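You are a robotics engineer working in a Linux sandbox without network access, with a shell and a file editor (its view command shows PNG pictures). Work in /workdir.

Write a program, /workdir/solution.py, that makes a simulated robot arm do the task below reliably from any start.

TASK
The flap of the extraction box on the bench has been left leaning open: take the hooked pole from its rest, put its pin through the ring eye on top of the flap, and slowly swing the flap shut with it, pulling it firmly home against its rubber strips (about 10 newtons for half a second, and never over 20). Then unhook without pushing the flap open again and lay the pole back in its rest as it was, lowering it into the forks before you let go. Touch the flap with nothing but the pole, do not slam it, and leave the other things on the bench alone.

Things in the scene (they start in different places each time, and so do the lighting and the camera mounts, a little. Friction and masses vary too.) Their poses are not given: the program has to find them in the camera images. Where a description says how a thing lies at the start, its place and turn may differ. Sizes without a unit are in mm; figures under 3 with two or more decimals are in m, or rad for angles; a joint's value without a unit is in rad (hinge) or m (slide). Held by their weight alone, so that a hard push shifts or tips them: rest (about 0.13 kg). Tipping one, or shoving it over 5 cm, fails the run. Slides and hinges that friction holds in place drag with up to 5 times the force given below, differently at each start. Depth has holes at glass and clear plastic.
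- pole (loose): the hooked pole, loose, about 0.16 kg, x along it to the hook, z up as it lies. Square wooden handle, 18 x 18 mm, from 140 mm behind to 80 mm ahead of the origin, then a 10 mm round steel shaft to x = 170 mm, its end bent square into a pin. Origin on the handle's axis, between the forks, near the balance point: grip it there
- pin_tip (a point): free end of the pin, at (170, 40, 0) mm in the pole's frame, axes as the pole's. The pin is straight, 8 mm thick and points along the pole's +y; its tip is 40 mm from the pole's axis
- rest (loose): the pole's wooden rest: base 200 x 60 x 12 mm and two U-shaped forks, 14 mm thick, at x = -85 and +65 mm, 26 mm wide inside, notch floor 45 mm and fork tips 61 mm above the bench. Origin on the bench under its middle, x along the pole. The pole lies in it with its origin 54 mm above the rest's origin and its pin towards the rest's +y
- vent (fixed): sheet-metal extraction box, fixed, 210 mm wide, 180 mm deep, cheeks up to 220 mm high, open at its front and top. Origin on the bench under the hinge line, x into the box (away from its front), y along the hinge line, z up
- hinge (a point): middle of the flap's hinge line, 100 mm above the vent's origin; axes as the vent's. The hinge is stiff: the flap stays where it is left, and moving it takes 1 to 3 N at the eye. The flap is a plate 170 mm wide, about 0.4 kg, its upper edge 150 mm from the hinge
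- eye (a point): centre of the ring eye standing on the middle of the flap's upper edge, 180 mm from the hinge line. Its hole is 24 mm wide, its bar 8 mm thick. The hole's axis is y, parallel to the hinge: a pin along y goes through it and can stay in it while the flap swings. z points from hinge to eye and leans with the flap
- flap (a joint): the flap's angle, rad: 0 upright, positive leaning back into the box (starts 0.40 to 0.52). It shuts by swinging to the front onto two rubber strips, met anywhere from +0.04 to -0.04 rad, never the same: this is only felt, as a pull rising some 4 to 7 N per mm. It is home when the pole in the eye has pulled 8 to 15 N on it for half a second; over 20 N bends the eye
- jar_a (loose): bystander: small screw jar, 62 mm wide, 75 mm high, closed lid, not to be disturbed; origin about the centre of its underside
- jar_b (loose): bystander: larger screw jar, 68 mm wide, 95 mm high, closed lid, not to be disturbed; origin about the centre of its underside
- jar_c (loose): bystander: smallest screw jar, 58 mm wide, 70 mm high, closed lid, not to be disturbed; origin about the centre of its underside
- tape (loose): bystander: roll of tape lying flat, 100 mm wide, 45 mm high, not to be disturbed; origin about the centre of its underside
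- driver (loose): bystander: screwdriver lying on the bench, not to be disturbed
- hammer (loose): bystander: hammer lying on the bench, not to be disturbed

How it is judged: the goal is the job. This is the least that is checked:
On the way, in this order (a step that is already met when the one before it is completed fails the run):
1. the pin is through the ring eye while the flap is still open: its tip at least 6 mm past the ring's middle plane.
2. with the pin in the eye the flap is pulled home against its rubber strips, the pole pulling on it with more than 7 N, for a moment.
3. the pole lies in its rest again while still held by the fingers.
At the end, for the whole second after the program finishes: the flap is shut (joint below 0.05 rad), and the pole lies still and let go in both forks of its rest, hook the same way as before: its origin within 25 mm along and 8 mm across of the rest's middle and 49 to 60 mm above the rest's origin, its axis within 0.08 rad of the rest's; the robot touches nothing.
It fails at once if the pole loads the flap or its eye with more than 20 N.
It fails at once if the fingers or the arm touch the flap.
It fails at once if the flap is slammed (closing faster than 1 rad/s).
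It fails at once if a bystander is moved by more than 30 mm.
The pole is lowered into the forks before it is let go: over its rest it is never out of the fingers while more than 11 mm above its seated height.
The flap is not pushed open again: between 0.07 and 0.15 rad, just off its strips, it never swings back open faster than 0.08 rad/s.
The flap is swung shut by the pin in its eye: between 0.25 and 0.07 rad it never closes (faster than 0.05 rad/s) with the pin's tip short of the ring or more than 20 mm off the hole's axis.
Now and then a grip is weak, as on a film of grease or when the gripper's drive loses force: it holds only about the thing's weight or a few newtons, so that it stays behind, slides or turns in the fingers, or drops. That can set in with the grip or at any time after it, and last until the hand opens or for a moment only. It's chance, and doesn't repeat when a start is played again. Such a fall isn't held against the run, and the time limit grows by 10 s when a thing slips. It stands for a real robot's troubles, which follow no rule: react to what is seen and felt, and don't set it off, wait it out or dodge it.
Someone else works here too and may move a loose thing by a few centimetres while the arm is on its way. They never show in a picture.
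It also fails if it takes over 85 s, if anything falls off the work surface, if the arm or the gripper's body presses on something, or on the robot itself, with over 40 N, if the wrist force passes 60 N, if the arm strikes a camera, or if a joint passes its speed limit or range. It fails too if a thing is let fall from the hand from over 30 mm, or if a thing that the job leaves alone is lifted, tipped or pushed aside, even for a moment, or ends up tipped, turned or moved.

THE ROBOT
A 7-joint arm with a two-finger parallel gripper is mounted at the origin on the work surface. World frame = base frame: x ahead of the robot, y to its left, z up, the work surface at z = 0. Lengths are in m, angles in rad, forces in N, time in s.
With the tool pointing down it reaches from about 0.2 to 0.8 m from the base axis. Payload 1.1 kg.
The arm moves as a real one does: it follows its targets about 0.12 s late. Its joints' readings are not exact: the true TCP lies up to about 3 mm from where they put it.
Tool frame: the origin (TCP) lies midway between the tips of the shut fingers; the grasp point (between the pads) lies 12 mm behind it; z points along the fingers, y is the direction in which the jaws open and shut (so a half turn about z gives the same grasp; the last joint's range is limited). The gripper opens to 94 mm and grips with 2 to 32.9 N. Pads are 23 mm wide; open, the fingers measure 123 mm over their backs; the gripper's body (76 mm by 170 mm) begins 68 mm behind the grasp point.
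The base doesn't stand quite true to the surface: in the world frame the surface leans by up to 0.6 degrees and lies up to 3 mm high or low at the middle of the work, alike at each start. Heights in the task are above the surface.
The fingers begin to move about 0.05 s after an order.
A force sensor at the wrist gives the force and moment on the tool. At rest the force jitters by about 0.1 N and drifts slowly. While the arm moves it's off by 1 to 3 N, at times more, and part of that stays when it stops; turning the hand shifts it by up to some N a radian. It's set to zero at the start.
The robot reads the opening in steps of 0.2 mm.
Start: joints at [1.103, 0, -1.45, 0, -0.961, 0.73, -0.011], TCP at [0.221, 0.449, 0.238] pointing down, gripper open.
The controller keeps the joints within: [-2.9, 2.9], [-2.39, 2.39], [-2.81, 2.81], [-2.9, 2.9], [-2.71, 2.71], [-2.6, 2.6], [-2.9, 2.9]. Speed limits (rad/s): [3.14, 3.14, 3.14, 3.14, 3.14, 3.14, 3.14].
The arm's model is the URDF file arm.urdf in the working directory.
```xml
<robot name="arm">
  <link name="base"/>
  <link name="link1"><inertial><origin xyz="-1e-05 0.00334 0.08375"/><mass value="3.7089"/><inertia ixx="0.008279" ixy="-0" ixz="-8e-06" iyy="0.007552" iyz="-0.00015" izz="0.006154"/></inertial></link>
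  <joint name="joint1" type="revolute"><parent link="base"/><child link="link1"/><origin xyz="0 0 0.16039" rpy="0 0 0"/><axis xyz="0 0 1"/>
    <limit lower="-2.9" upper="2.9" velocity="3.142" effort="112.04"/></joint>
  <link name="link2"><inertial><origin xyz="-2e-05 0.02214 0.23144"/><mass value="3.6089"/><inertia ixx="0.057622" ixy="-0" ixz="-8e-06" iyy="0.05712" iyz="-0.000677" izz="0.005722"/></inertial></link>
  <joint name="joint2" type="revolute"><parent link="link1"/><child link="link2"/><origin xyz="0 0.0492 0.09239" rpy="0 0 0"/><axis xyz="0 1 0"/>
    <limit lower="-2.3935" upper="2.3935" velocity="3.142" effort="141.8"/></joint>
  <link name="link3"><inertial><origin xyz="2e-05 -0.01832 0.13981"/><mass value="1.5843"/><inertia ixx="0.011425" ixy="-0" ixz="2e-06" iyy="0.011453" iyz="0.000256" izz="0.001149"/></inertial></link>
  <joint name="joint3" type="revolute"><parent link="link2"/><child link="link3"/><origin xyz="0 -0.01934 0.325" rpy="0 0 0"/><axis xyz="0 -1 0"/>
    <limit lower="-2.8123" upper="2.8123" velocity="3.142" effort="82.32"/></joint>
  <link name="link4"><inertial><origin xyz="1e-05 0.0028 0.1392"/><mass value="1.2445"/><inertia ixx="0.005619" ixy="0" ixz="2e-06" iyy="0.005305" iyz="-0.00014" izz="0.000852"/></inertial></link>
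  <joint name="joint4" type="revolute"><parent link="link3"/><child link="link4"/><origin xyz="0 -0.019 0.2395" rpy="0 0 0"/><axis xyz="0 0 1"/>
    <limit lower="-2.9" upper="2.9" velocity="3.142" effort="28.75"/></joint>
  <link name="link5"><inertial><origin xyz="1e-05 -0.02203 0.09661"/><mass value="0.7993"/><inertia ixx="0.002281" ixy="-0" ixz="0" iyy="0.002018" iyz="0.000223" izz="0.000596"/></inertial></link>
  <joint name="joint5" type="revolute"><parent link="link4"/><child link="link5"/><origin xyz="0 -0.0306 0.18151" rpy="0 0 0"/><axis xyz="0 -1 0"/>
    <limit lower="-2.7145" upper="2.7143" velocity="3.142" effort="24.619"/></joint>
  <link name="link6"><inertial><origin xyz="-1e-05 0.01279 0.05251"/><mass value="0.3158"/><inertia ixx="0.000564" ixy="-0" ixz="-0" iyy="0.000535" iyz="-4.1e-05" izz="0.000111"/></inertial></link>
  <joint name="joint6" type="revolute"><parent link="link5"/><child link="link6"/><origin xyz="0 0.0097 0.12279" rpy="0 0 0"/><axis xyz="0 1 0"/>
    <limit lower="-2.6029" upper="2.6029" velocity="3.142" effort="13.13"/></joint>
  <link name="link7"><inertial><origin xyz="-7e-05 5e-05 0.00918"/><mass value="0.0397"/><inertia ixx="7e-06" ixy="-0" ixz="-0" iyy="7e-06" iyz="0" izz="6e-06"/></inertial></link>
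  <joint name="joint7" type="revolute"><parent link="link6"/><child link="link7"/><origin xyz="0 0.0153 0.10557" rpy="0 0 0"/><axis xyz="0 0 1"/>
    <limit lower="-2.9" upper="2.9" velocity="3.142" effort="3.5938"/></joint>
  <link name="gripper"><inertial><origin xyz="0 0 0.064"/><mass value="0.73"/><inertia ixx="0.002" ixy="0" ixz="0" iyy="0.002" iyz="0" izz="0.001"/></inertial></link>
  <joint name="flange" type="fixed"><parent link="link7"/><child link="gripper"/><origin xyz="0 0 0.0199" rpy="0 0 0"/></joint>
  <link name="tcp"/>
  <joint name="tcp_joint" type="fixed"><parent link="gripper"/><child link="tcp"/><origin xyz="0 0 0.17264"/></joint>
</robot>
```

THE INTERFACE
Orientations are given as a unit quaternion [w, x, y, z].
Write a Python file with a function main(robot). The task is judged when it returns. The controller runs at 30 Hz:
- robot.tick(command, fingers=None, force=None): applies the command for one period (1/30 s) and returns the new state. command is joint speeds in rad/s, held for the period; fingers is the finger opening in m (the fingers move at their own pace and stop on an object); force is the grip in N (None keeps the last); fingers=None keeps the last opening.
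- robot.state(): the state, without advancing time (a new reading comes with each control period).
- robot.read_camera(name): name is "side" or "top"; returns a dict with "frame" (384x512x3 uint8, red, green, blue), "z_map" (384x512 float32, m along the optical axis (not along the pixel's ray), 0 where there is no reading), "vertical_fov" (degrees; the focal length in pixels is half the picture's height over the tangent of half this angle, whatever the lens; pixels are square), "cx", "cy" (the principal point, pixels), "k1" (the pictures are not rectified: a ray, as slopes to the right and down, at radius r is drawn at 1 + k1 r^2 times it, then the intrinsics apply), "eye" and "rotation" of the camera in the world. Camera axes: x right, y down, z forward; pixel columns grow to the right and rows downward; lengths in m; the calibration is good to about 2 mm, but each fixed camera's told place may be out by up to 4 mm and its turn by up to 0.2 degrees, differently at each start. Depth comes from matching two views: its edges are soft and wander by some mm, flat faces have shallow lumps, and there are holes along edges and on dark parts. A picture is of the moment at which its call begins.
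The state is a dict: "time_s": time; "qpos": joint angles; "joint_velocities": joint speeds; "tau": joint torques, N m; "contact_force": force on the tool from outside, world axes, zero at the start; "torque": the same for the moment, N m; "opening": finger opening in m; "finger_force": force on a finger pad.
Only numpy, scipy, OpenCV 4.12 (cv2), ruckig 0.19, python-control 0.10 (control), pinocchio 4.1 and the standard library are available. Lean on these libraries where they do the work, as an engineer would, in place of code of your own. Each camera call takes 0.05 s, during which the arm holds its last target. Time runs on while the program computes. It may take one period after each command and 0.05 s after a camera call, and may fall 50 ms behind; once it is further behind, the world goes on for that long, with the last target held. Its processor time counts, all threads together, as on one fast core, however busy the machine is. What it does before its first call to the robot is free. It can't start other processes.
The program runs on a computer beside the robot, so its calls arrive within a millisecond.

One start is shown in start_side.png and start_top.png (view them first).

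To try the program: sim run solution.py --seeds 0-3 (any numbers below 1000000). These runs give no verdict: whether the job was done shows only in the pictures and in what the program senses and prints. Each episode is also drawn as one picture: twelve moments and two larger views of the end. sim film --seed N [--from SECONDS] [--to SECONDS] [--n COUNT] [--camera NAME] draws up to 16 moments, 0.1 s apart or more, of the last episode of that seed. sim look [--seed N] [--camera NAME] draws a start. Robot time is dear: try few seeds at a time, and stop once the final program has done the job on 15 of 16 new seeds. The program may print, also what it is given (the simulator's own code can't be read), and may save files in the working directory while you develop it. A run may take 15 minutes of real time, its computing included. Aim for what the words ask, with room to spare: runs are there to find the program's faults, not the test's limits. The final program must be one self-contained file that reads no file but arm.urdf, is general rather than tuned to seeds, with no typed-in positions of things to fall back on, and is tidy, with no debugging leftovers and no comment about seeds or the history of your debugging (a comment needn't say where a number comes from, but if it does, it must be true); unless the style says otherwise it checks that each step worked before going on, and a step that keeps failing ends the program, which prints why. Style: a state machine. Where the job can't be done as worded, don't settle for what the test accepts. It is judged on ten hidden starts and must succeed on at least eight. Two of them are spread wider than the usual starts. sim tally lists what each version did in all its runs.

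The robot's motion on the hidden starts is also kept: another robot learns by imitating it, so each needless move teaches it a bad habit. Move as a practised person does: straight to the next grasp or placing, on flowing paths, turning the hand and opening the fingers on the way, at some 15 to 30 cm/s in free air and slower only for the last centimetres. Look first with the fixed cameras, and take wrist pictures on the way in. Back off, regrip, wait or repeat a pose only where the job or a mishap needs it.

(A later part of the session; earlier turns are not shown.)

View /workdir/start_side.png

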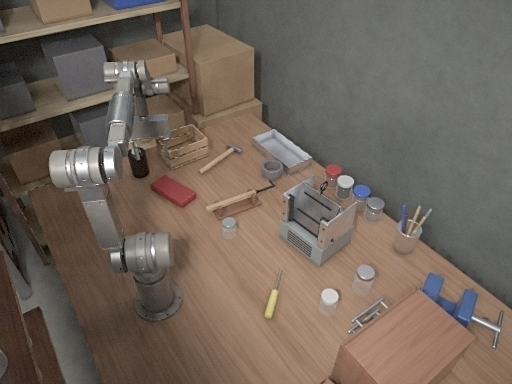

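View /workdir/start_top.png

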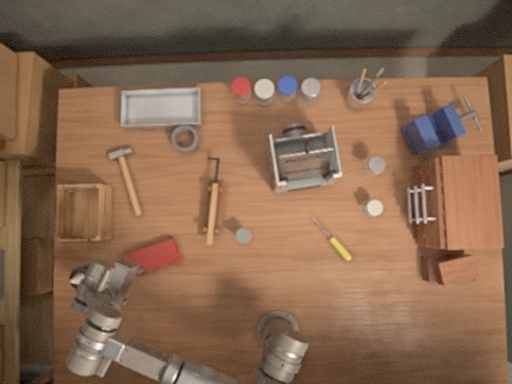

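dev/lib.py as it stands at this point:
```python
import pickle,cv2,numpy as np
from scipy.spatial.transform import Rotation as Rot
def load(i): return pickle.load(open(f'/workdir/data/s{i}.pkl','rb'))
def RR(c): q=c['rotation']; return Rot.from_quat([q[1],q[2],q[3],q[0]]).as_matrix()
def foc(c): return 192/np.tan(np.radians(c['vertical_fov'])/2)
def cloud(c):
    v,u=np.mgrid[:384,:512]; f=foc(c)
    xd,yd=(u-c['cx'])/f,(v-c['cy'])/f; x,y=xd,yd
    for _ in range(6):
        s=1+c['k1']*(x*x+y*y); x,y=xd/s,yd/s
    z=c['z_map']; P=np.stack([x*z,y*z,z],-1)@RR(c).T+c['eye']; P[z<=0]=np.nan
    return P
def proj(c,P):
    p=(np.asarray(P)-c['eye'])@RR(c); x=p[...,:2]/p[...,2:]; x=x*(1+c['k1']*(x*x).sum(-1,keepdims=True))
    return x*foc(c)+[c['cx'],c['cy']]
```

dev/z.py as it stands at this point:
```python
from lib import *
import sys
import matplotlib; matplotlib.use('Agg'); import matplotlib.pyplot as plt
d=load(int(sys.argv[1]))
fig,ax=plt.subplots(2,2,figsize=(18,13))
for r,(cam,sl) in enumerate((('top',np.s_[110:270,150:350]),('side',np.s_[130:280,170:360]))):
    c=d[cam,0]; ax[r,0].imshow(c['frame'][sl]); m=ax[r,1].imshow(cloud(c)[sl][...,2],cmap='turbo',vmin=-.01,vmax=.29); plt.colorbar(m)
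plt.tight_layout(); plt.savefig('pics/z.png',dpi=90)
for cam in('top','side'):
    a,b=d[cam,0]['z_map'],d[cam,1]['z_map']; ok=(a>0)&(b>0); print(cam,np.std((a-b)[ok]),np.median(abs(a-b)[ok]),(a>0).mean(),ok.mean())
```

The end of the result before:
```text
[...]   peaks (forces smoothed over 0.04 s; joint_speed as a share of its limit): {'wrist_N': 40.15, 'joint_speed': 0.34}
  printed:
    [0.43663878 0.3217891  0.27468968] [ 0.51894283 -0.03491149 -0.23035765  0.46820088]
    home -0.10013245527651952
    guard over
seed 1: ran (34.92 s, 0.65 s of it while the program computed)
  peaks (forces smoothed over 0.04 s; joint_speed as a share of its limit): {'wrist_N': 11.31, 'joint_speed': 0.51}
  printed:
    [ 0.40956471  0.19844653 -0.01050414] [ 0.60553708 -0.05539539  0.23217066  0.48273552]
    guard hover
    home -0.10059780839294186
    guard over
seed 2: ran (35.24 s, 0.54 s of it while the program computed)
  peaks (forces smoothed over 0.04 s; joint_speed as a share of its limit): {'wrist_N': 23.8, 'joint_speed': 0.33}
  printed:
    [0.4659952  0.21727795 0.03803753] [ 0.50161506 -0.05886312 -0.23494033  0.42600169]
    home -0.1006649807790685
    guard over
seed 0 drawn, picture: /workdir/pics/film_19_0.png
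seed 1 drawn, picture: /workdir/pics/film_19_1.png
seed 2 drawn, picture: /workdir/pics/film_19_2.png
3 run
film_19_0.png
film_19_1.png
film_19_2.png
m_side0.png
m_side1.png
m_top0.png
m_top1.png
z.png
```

```bash
cd /workdir; cat > dev/pl.py <<'E'
import pickle,sys,numpy as np
import matplotlib; matplotlib.use('Agg'); import matplotlib.pyplot as plt
fs=sys.argv[1:]; fig,ax=plt.subplots(4,len(fs),figsize=(22,14),squeeze=False)
for c,f in enumerate(fs):
    L=pickle.load(open(f'data/{f}.pkl','rb'))['log']; g=lambda k:np.array([l[k] for l in L]); t=g('time_s')
    ax[0,c].plot(t,g('contact_force')); ax[0,c].set_ylim(-14,14); ax[1,c].plot(t,g('torque')); ax[1,c].set_ylim(-1.5,1.5); ax[2,c].plot(t,(g('h')-g('x'))[:,:3]*1000); ax[2,c].set_ylim(-5,5); ax[3,c].plot(t,g('opening')*1000,t,g('finger_force'))
    for i in range(1,len(L)):
        if L[i]['tag']!=L[i-1]['tag']:
            for a in ax[:,c]: a.axvline(t[i],c='k',lw=.4)
            ax[0,c].text(t[i],9,L[i]['tag'],rotation=90)
    for a in ax[:,c]: a.grid(alpha=.3)
plt.tight_layout(); plt.savefig('pics/z.png',dpi=88)
E
python3 dev/pl.py p0 p1 p2
```

View /workdir/pics/z.png

View /workdir/pics/film_19_0.png

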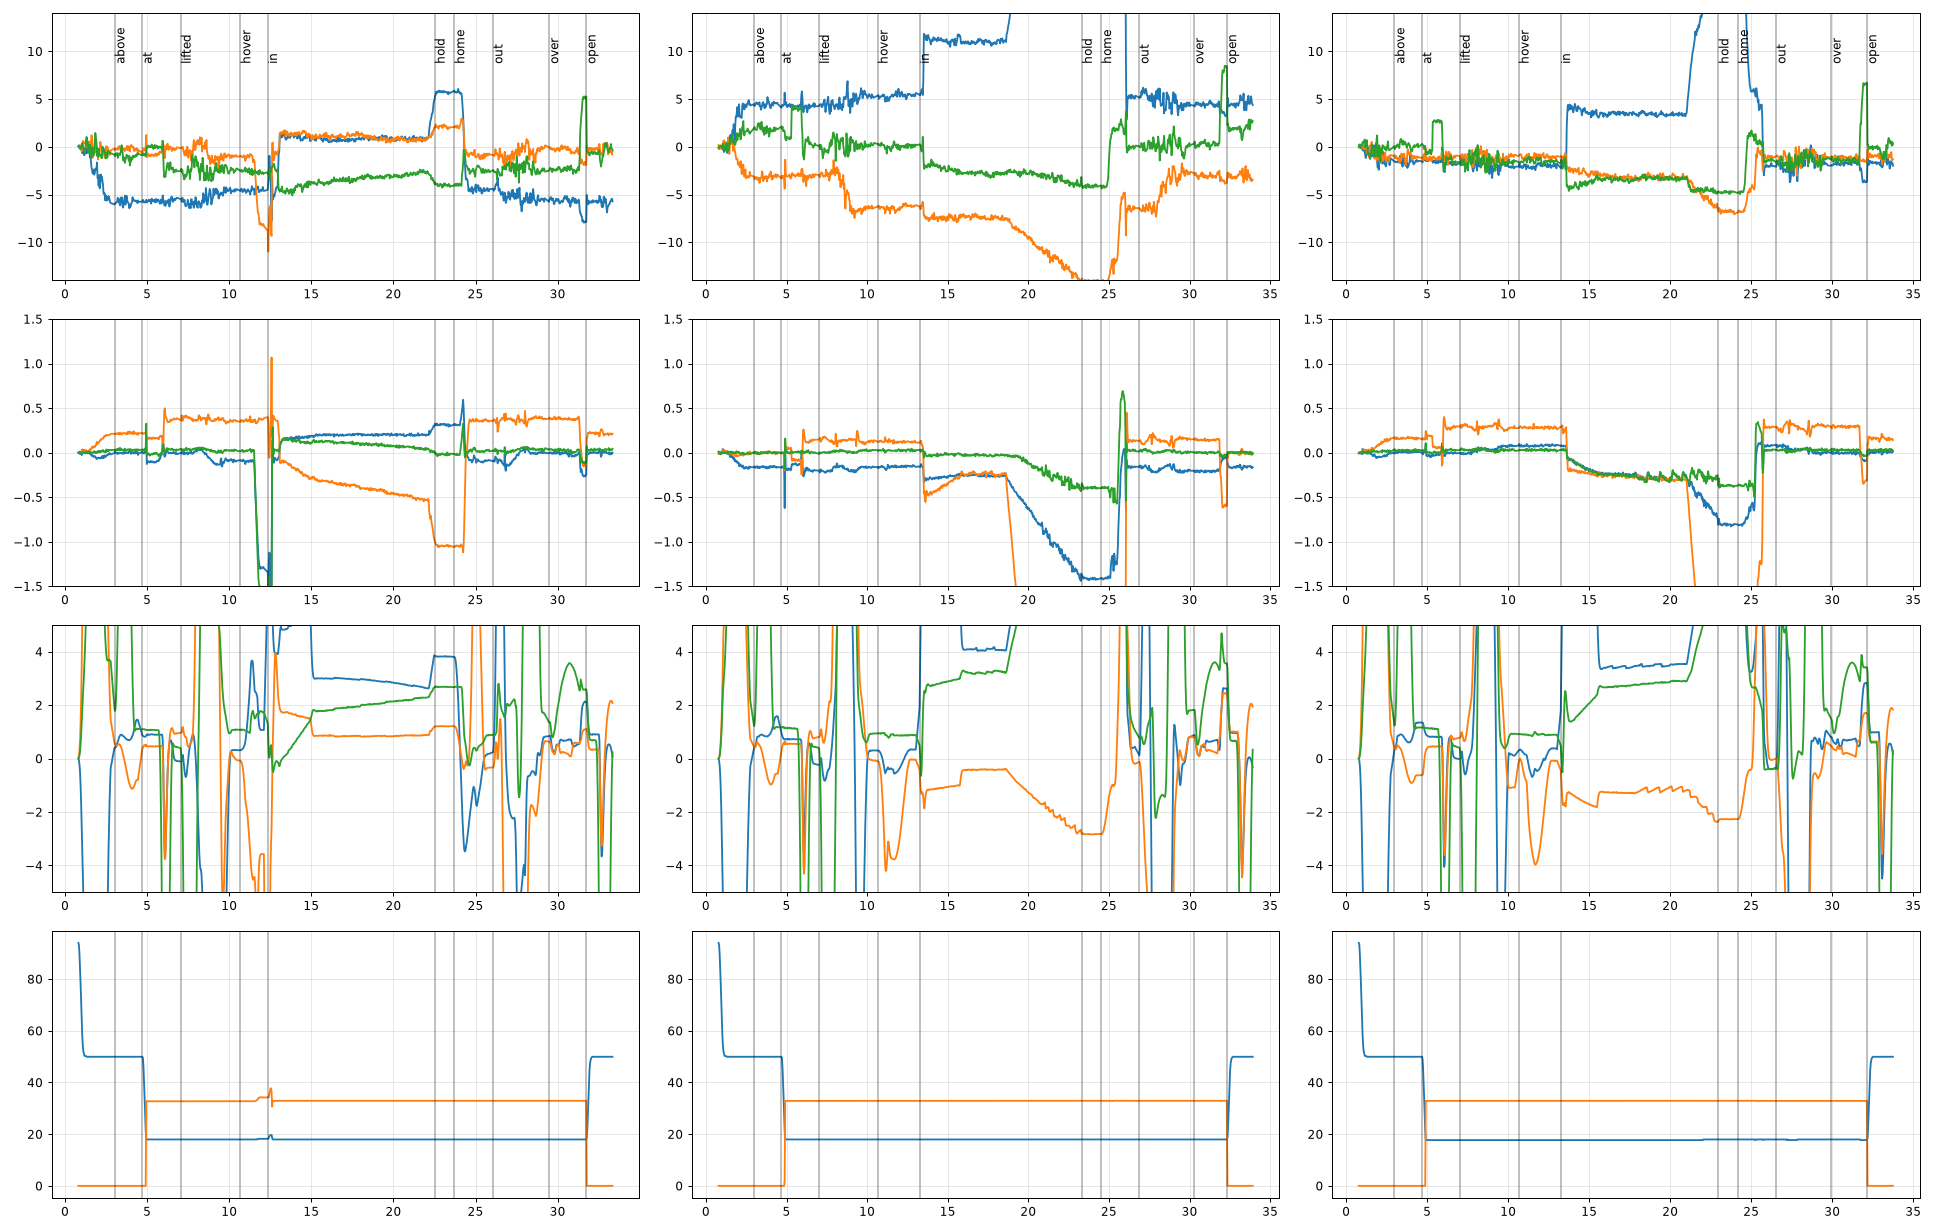

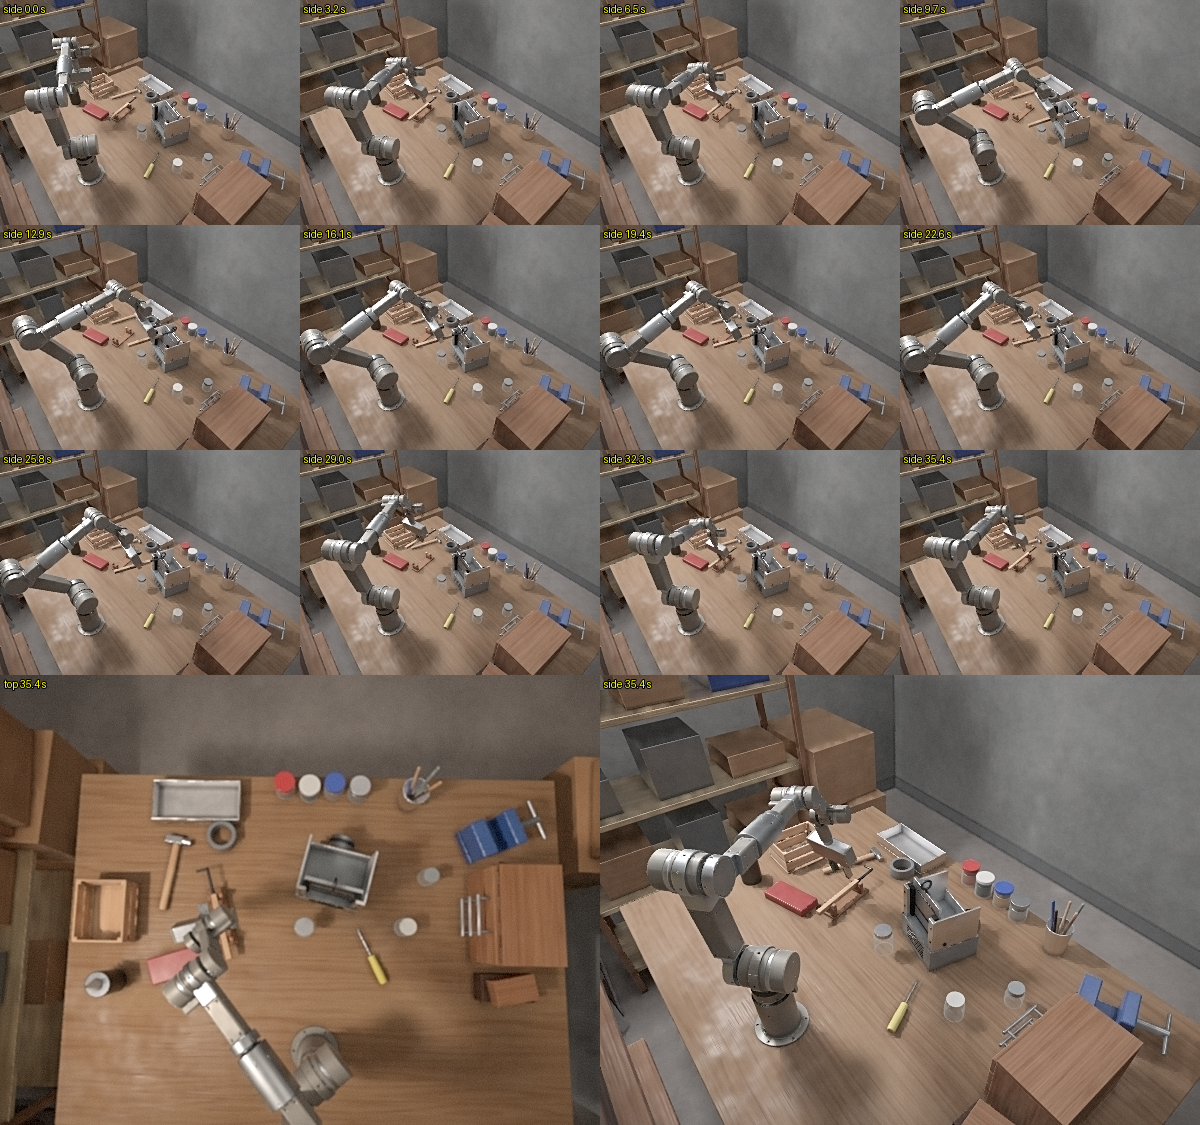

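```bash
cd /workdir; cat > dev/v.py <<'E'
from lib import *
import sys
import matplotlib; matplotlib.use('Agg'); import matplotlib.pyplot as plt
fig,ax=plt.subplots(len(sys.argv)-1,4,figsize=(22,5.3*(len(sys.argv)-1)),squeeze=False)
for r,a in enumerate(sys.argv[1:]):
    f,k=a.split(':'); d=pickle.load(open(f'data/{f}.pkl','rb'))['pics'][k]
    for j,cam in enumerate(('top','side')):
        c=d[cam][0]; u,v=proj(c,d['h'][:3]+[.05,0,0]).astype(int); sl=np.s_[v-65:v+65,u-65:u+65]
        ax[r,2*j].imshow(c['frame'][sl]); ax[r,2*j+1].imshow(cloud(c)[sl][...,2],cmap='turbo',vmin=-.01,vmax=d['h'][2]+.08)
plt.tight_layout(); plt.savefig('pics/z.png',dpi=88)
E
python3 dev/v.py p0:hover p1:hover p2:hover; cp pics/z.png pics/z2.png;  python3 dev/v.py p0:above p1:at p2:over
python3 -c "
import pickle,numpy as np
for f in 'p0','p1':
  L=pickle.load(open(f'data/{f}.pkl','rb'))['log']
  for l in L[::90]: print(l['tag'],np.round(l['qpos'],2),np.round(1000*(l['qpos']-l['qc']),1))
"
```

View /workdir/pics/z2.png

View /workdir/pics/z.png

```text
start [ 1.1   0.   -1.45  0.   -0.96  0.73 -0.01] [ 0.  0.  0. -0.  0.  0. -0.]
above [ 0.57 -0.24 -2.1  -0.18 -0.82  0.21  0.65] [-3.1 -8.6  7.3  1.7 -7.5  8.1 -3.7]
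lifted [ 0.57 -0.31 -2.02 -0.17 -0.89  0.3   0.62] [  2.6  17.7 -31.4  -3.1  19.7 -27.4   9. ]
lifted [-0.38 -0.08 -1.55  0.18 -0.88  0.55 -0.61] [ 0.1 -1.   0.9  0.1  0.1  0.  -0. ]
in [-0.36 -0.24 -1.66  0.17 -0.95  0.53 -0.59] [ 6.4  7.1  4.8  0.8  5.7 -3.2  2.9]
in [-0.42 -0.34 -1.72  0.19 -0.99  0.53 -0.64] [ 2.8  0.5  2.3  2.   3.3 -2.8  0.3]
in [-0.45 -0.37 -1.74  0.19 -1.01  0.53 -0.66] [ 2.8  0.3  2.6  2.1  3.7 -1.5  0.6]
hold [-0.47 -0.4  -1.76  0.2  -1.02  0.53 -0.68] [ 2.5 -0.6  2.   4.7  5.7 -1.9  0.5]
out [-0.54 -0.31 -1.7   0.21 -0.99  0.55 -0.75] [ 5.7  6.4  6.1 -1.1  3.6  0.3  4.3]
out [ 0.57 -0.27 -2.08 -0.17 -0.84  0.24  0.64] [-0.2 -1.7  1.8  0.6 -0.2  0.1 -0.2]
open [ 0.57 -0.22 -2.11 -0.18 -0.81  0.2   0.66] [ 0.3  1.  -0.3 -1.4  2.1 -1.6  0.8]
start [ 1.1   0.   -1.45  0.   -0.96  0.73 -0.01] [ 0.  0.  0. -0.  0.  0. -0.]
above [ 0.7   0.01 -1.88 -0.14 -0.72  0.26  0.49] [-2.6 -7.9  6.2  1.3 -6.2  7.8 -2.6]
lifted [ 0.71 -0.06 -1.81 -0.13 -0.79  0.34  0.47] [  2.6  18.4 -27.6  -2.8  17.4 -26.7   6.6]
lifted [-0.18 -0.48 -1.85 -0.01 -1.03  0.45  0.05] [ 0.  -0.9  0.9 -0.1  0.1 -0.1 -0. ]
in [-0.04 -0.52 -1.86 -0.05 -1.05  0.46  0.18] [-1.7 10.2  8.3 -0.5 10.6 -4.4 -1. ]
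in [ 0.   -0.69 -1.92 -0.06 -1.14  0.48  0.22] [-0.4  3.7  5.9 -0.8  5.7 -2.6 -0.1]
in [ 0.02 -0.73 -1.93 -0.07 -1.16  0.47  0.23] [-0.8  3.8  7.7 -2.7 15.  -5.6  0.4]
in [ 0.03 -0.77 -1.95 -0.08 -1.16  0.46  0.25] [ -2.    4.4  10.1  -6.6  34.  -19.3   2. ]
home [-0.07 -0.77 -1.95 -0.04 -1.17  0.46  0.14] [ 48.7   4.6   7.5 -15.2  25.  -13.3  33. ]
out [ 0.7  -0.11 -1.72 -0.12 -0.84  0.42  0.45] [ -3.3 -25.1  48.4   3.8 -26.3  42.  -10.3]
open [ 0.71  0.02 -1.89 -0.14 -0.71  0.25  0.5 ] [ 0.6 -1.7  2.6 -1.1  2.3 -1.2 -0.2]
```

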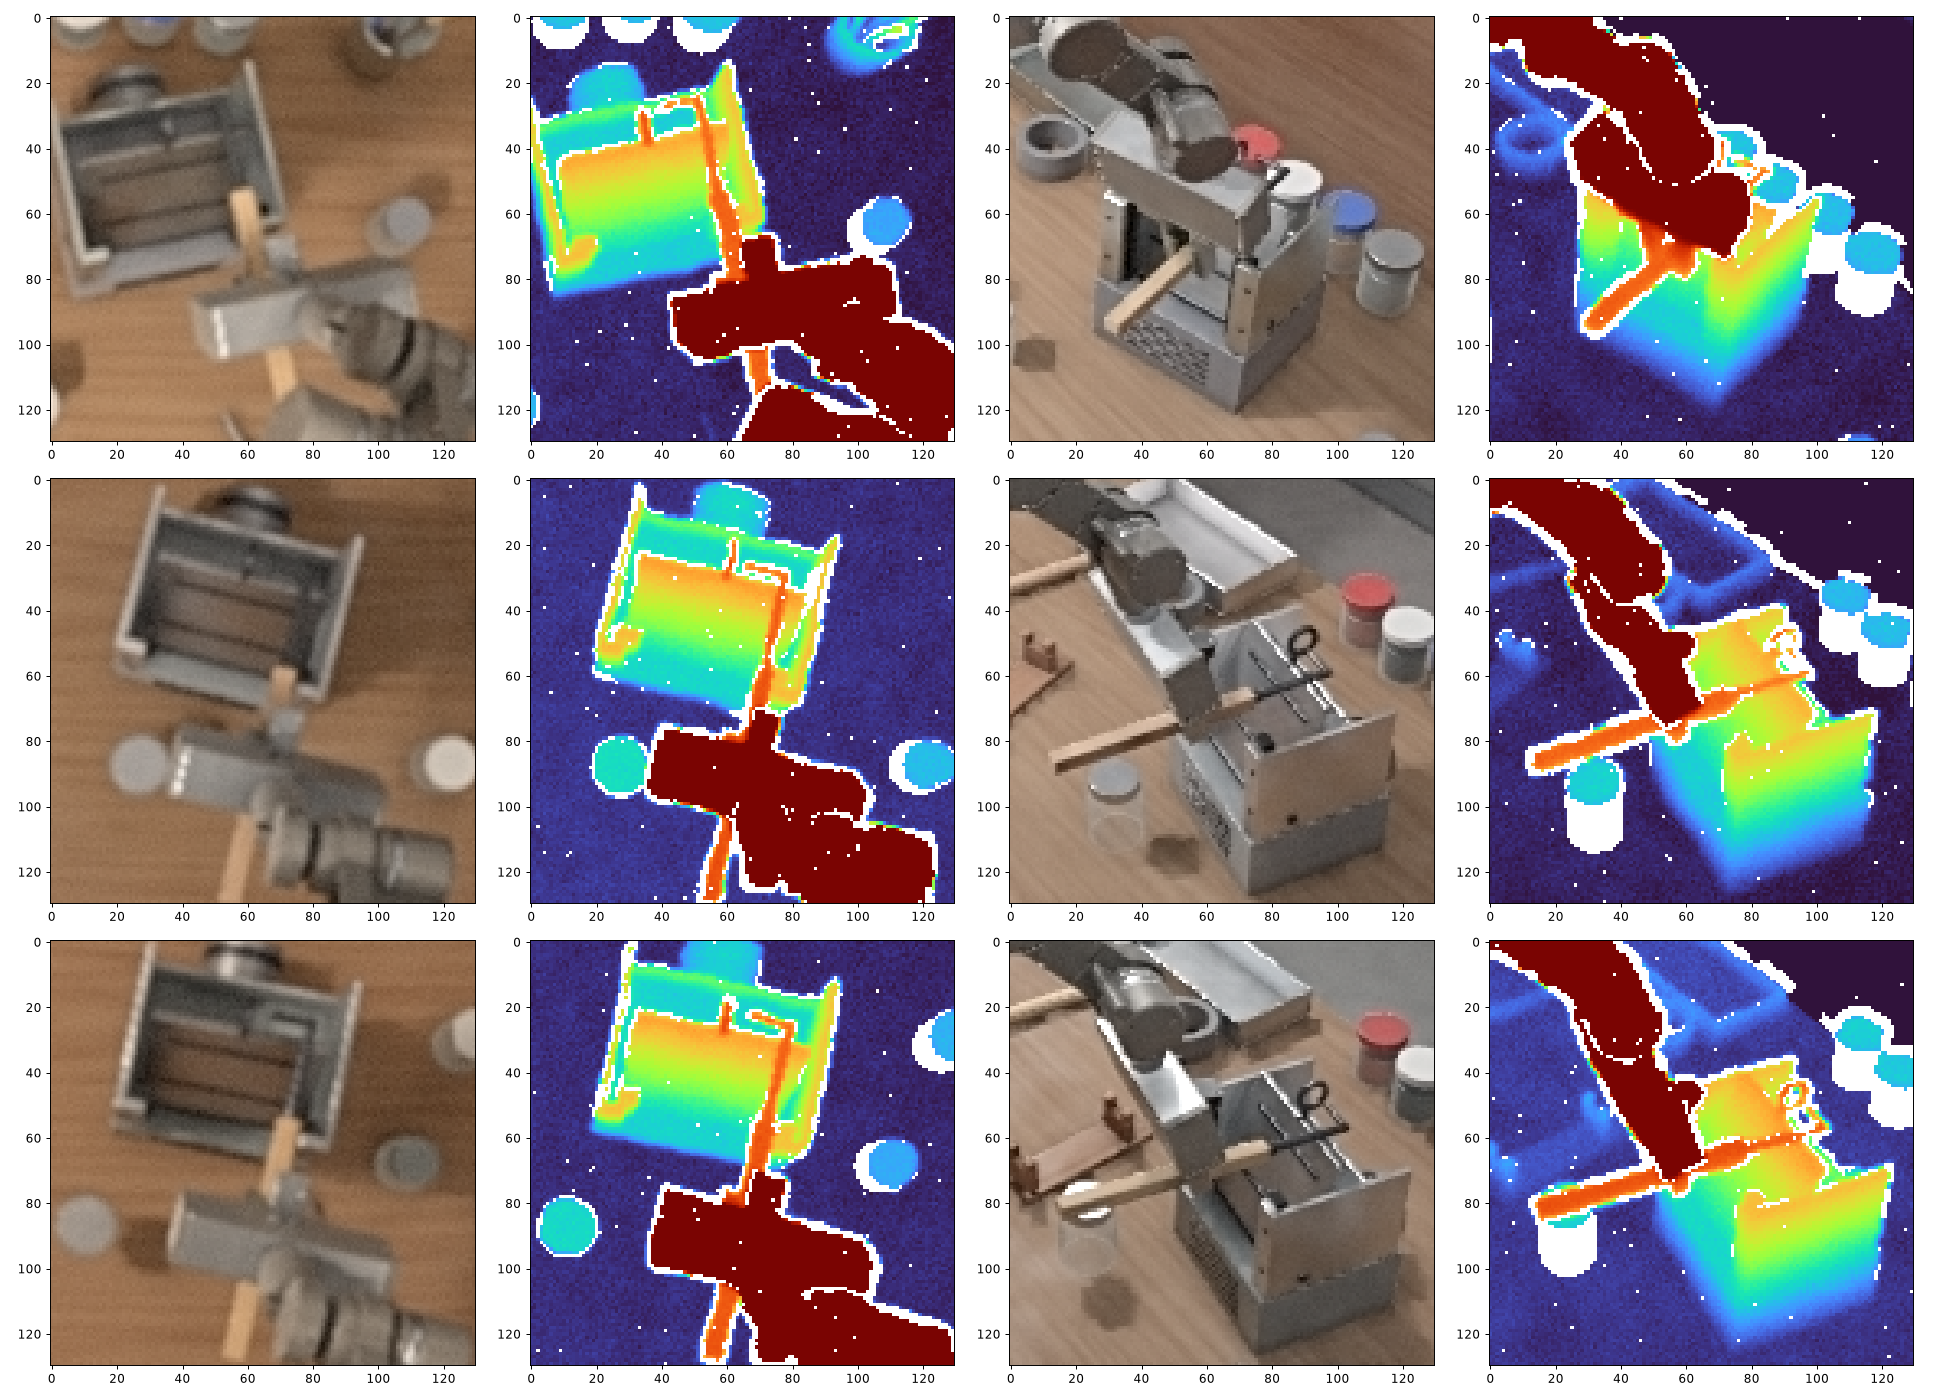

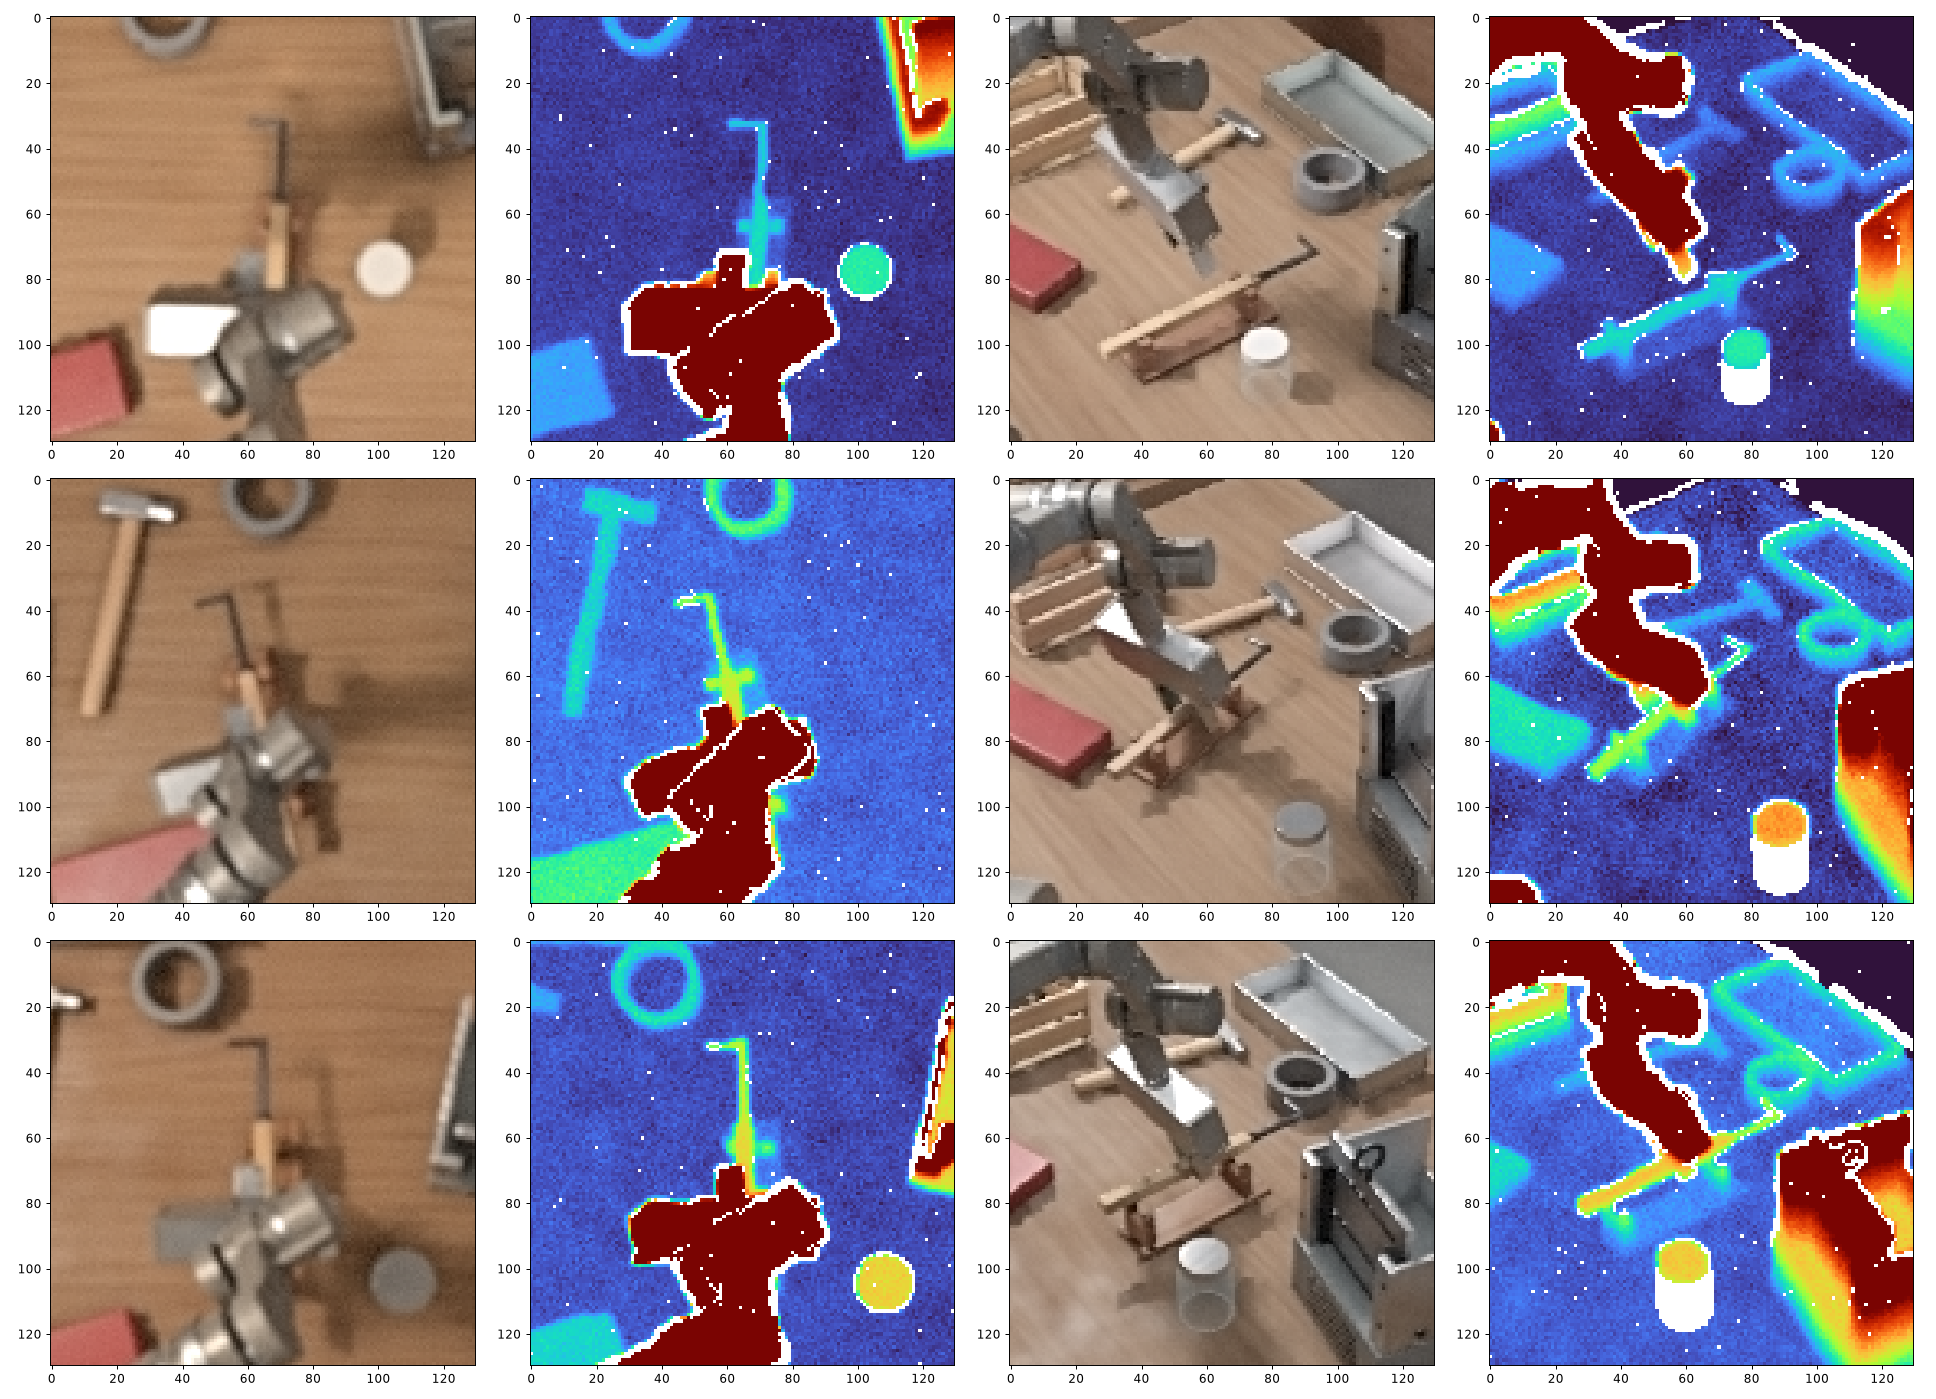

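```bash
cd /workdir; cat > dev/x.py <<'E'
from lib import *
np.set_printoptions(linewidth=220)
for f,k,cam,(r0,r1,c0,c1) in(('p2','hover','top',(16,36,54,84)),('p0','above','top',(28,44,56,78)),('p1','hover','side',(72,92,10,36))):
    d=pickle.load(open(f'data/{f}.pkl','rb'))['pics'][k]
    for c in d[cam][:2 if f=='p2' else 1]:
        u,v=proj(c,d['h'][:3]+[.05,0,0]).astype(int); sl=np.s_[v-65:v+65,u-65:u+65]
        print(np.nan_to_num(cloud(c)[sl][r0:r1,c0:c1,2]*1000,nan=-1).astype(int))
E
python3 dev/x.py
```

```text
[[ 96 100 102 105 116 123  -1 130 125 126 127 122 127 127 128 128 133 139 137 135 136 134 126  -1  -1  -1  -1  -1  26  17]
 [ 94  93  99 100 103  -1  -1  -1  -1 111 111 112 113 111 114 114 120 117 120 131 135 135 139 130 126 122 122 118  -1  -1]
 [ 91  96  95  93 112  -1  -1  -1  -1 112 100  98  99 106 104 101 102 107 107 117 120 122 128 134 136 138 137 140 130 130]
 [ 94  96  95  96 135 215 268  -1  -1  -1  95  95  96  98  92  92  97  94  94 106 100 107 114 121 121 128 129 133 138 134]
 [ 93  93  96 103  -1 245 278 264  -1  -1  95  94  90  96 106 113 103 106  98  95  93  97 102 111 115 119 120 121 123 117]
 [ 97  94  97 103  -1 251 276 244  -1 104  96  94 103  -1  -1  -1  -1 131 110 102  88  94 101  99 102 101 108 110 107 108]
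 [ 95  91  91 107  -1 253 274  -1 134  96  95 100  -1  -1 245 247 236  -1  -1 138 124 104  96  96  93  95  98  95  99 101]
 [ 92  92  92  -1 216 272 277 244 134  98  94  99  -1  -1 256 258 258 247 248 240  -1 156 122 109 107 107 103 101  97  98]
 [ 96  95 101 130 232 278 282 250 141  99  99  92 101 139  -1  -1 213 228 261 266 260 226 204 183  -1  -1  -1 140 105  93]
 [ -1  -1  -1  -1 241 278 275  -1 146  99  97  94  89 101 118 119 120 147 213 237 241 242 253 256 252 253 239  -1 112  97]
 [218 215 221 229 261 281 262  -1  -1  -1 107 111 104 109 100  96  95 108 125 130 142  -1 217 250 262 263 253  -1 107  92]
 [240 240 239 243 264 279 268 243 219  -1  -1  -1  -1  -1 123 104 107 104 100  96  95 107 136  -1 237 263 251  -1 106  93]
 [235 238 238 242 261 264 260 247 237 228 222 228 223 215  -1  -1  -1  -1 135 111  98  95  -1  -1 249 267 251 158 102  93]
 [233 227 235 242 245 249 240 237 235 235 235 237 235 235 226 226 221 218  -1  -1  -1  -1  -1  -1 260 268 234 138 105  96]
 [230 233 233 232 234 232 238 228 234 232 233 235 236 236 237 235 238 234 227 217 218 213 223 254 270 254  -1 130 110 103]
 [227 226 226 224 227 230 229 227 230 232 232 233 231 232 235 236 238 235 238 235 237 236 247 266 270 259 220 200 175 138]
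 [220 220 224 223 222 223 224 227 223 227 230 229 231 232 231 231 235 235 230 236 235 239 261 267 268 259 238 230 223 206]
 [219 214 220 217 215 219 218 221 219 224 226 228 225 226 226 224 233 232 229 231 238 246 265 267 270 260 240 238 235 234]
 [216 217 212 217 215 213 217 215 219 222 216 223 219 224 225 223 223 221 226 228 234 244 265 269 265 254 235 234 233 237]
 [209 206 212 212 214 213 215 210 214 216 220 221 220 218 218 220  -1 218 226 224 233 246 265 271 260 239 230 231 234 231]]
[[ 94  97  94 102 111 115 132 134 123 119 123 122 124 124 129 130 131 131 138 137 139 138 126 106  -1  -1  86  59  33  28]
 [ 94  91  97  95  99  -1  -1  -1  -1 114 111 111 113 110 113 115 116 125 125 130 131 137 135 139 134 134 134 121 106 108]
 [ 90  90  92  90  97  -1  -1  -1  -1 132  99  96  96 106 103 100 100 108 110 113 117 123 127 129 130 134 138 134 138 140]
 [ 93  88  93  93 113  -1  -1 276  -1  -1  97  94  94  97 100  98  96 100  98 107 108 108 114 115 117 121 123 126 130 133]
 [ 84  94  88  96 127 222 276 276 244  -1 103  98  94  98  97  98 102  95  89  91  97  99 101 103 108 110 111 117 116 119]
 [ 92  93  91  97 130 236 278 267  -1 127  99  91  99 124 126 132 124 108  96  96  96  94  98  97  98 101  98 101 104 103]
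 [ 90  87  90 101 149 244 275 260  -1 105  96 100  -1  -1 235 237 219 158 126 121 113  99  94  96  -1  94  90  92  97  98]
 [ 92  94  94 119 194 257 278 260  -1  95  94 116  -1 239 264 264 261 238 220 214 198 147 121 117 121 119 117 113 100  91]
 [ 96  94  92 124 221 267 283 258  -1 106  96 109 136  -1 225 239 243 243 259 261 254 228 222 217 218 220 208 173 113 101]
 [137 130 124 146 226 271 277 248  -1 102  95  94 102 106 130 138 144 168 227 238 245 239 256 263 261 264 252  -1 121  86]
 [220 214 215 222 252 268 272  -1 147 105  97  99  92  98  96  96  98 107 130 145 145 162 208 241 256 267 261  -1 120  92]
 [237 237 239 245  -1 276 273 235 194  -1 127 125 126 114 103  95  96  95  94  93  93  99 122 167 227 261 252  -1 112  91]
 [241 238 240 246 257 266 266 254 230 215 213 212 214 195  -1 134 133 130 124 101  93  97 119 193 246 265 254  -1 112  94]
 [233 233 235 236 248 257 249 237 239 236 238 234 234 228 221 218 216 215 203  -1 134 135 156 223 260 262 237  -1 110  95]
 [229 228 229 230 233 235 231 233 235 238 234 235 237 236 236 234 233 233 231 215 215 216 219 252 269 253  -1  -1 112 101]
 [223 224 225 225 224 227 227 230 230 233 231 235 235 231 233 236 239 237 239 235 233 238 245 260 269 259 221 191  -1 137]
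 [218 216 219 219 219 224 223 225 229 228 226 230 229 231 231 230 233 233 234 236 236 239 260 268 268 264 239 226 218 189]
 [215 212 213 217 217 220 219 220 219 225 225 225 229 227 227 230 227 232 228 233 232 244 266 270 270 262 245 233 232 227]
 [211 210 215 208 215 215 213 214 215 219 218 219 220 225 224 222 226 229 229 229 228 243 263 275 267 246 236 235 236 231]
 [207 206 206 210 209 207 212 213 213 211 217 218 216 220 219 221 222 222 219 227 232 243 265 268 262 236 232 233 231 235]]
[[ 6  7  3  3  5  5  1  8  4  3  2  2  5  6  0 -2  6  0  2  3  6  3]
 [ 0  2  3  2  2  3  0  1  7  2  5  1 -1  2  7  2  0  3  4 -1  4  4]
 [ 2  0  5  1  4 10  7 10  6  9  3  3  4  7  4  4  4  4  5 -3  4  7]
 [ 2  5  7  4 13 28 36 36 29 17  6 13 10 16 14 14  9  5 -1  2  1  3]
 [ 1  2  2 10 26 51 57 54 55 55 51 49 50 49 43 44 -1  9  4  3  1  0]
 [ 7 10  2  3 20 50 50 51 50 48 47 50 49 47 55 58 34 11  4  1 -1  0]
 [ 5  2  2  1 11 27 23 19 18 16 18 16 19 -1 52 57 40  6  0  0  2  0]
 [ 1  3  7 10  7  5  6  4  6  5  7  5  3 17 47 61 41  7 -1  2  4 -2]
 [ 2  2  1  5  3  4  2  3  3  3  0  2  5 14 46 57 39  5  4  4  2  1]
 [ 0  0  3  4  7  6  3  0  5  1  0  1  0 16 54 58 36 12  1  0  3  0]
 [ 0  5  6 -1  2  6  1  3  7  3  1  4  5  6 47 60 43 10  2  2  4  3]
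 [ 2  1  2  3  4  7  5  2  0  5  0  5  0 11 52 58 43  8 -1  2  2  1]
 [ 4  3  0  5  1  5  7  5  1  5  5  0  2 11 52 57 43 13  1  3  1  0]
 [ 7  5  1 -2  1  1  1  3 -2 -1  1  0  2 13 49 57 45 12  4  3  7  1]
 [ 3  1  5  0  4  5  1  4  0 -4  2  4  7 12 47 57 47 11  2 -3  1  5]
 [ 2  0 10  0  5  1  3  4 -5  0  0  1  0 17 45 61 46 13  5 10 -1  6]]
[[  6  -5   6   1   3   3   3  -1  -1   1  -1   0  -2  -2   7   3   1   5  -3  -3   0  -1  -1  -2  -2  -4]
 [  1   0  -2   0  -3   7   1  -2   0   0   0   0   1   2  -2  -2   5   0   3   2  -1  -2   0   1   0   0]
 [  0  -3  -2   0   0   0   2   1   3   0   2   3   1   0   3   0   4   0   0   0  -3  -4  -1   3  14  27]
 [  0   0  -2   1  -5   2   0  -3  -3   1   2   1  -3   5  -1   0   1   4  -1   1   0  -1  11  29  67 113]
 [  0  -3  -3   0  -1  -3  -4   4   0   4   3   1   3  -1  -3   1  -3   1   0   9  10  -1  87 117 168 216]
 [ -4   0  -3   2   0  -3   0   2  -4  -2  -2   6  -3   6   9  19   9  11  -1  -1  -1  -1 206 230 243 262]
 [  2   0  -1   0   3  -2   0  -2   0  -1   7   8  15  -1  -1  -1  -1  -1  -1  -1  -1 229 260 263 267 269]
 [  0  -2   1  -1   0   0   0   0   0   9  20  -1  -1  -1  -1  -1  -1  -1  -1 250 264 266 265 266 267 269]
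 [  2  -2   0   5   4   1   3  11  22  -1  -1  -1  -1  -1  -1  -1  -1 256 264 265 266 268 267 263 266 266]
 [  3   0   2  10  14  -1  -1  -1  -1  -1  -1 233 254 262 262 264 266 265 265 264 266 263 265 261 264 260]
 [  0   2  -1  -1  -1  -1  -1  -1  -1 250 258 262 264 267 265 264 265 265 267 262 261 263 262 260 251 244]
 [  6  -1  -1  -1  -1  -1 245 260 263 263 266 263 264 265 263 265 263 265 262 262 262 255 252 240  -1  -1]
 [  1  -1  -1  -1 264 270 267 265 265 261 268 264 266 262 260 257 262 260 258 251 246 226  -1  -1  -1  -1]
 [  1  -1  -1  -1 268 271 265 268 264 268 263 261 262 257 259 252 251 240  -1 225 194 140 101  79  -1  34]
 [  4  -1  -1  -1 263 269 268 262 262 259 258 254 256 246 237  -1  -1  -1  -1  -1 133  97  81  80  72  78]
 [  9  -1  -1 237 262 265 264 261 259 258 247 238 228  -1  -1  -1  -1  -1  89  97  97  89  87  92  87  89]
 [  0  -1  -1  -1 251 255 256 247 230 222  -1  -1  -1  -1  -1  -1  -1  77  82  83  88  89  97  91  93  94]
 [  7  15  -1  -1  -1  -1 210  -1  -1  -1  -1  -1  29  27  24  -1  -1  83  87  88  91  91  94  95  90  93]
 [  5   7  -1  -1  -1  -1  -1  -1  36  -1  16   4  -2  16  -1  73  89  90  90  92  92  92  91  93  93  97]
 [  0  -2  10  22  27  16   5   0  -1   0  -2   0   0  25  68  88  90  89  90  89  90  93  90  94  93  93]]
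```

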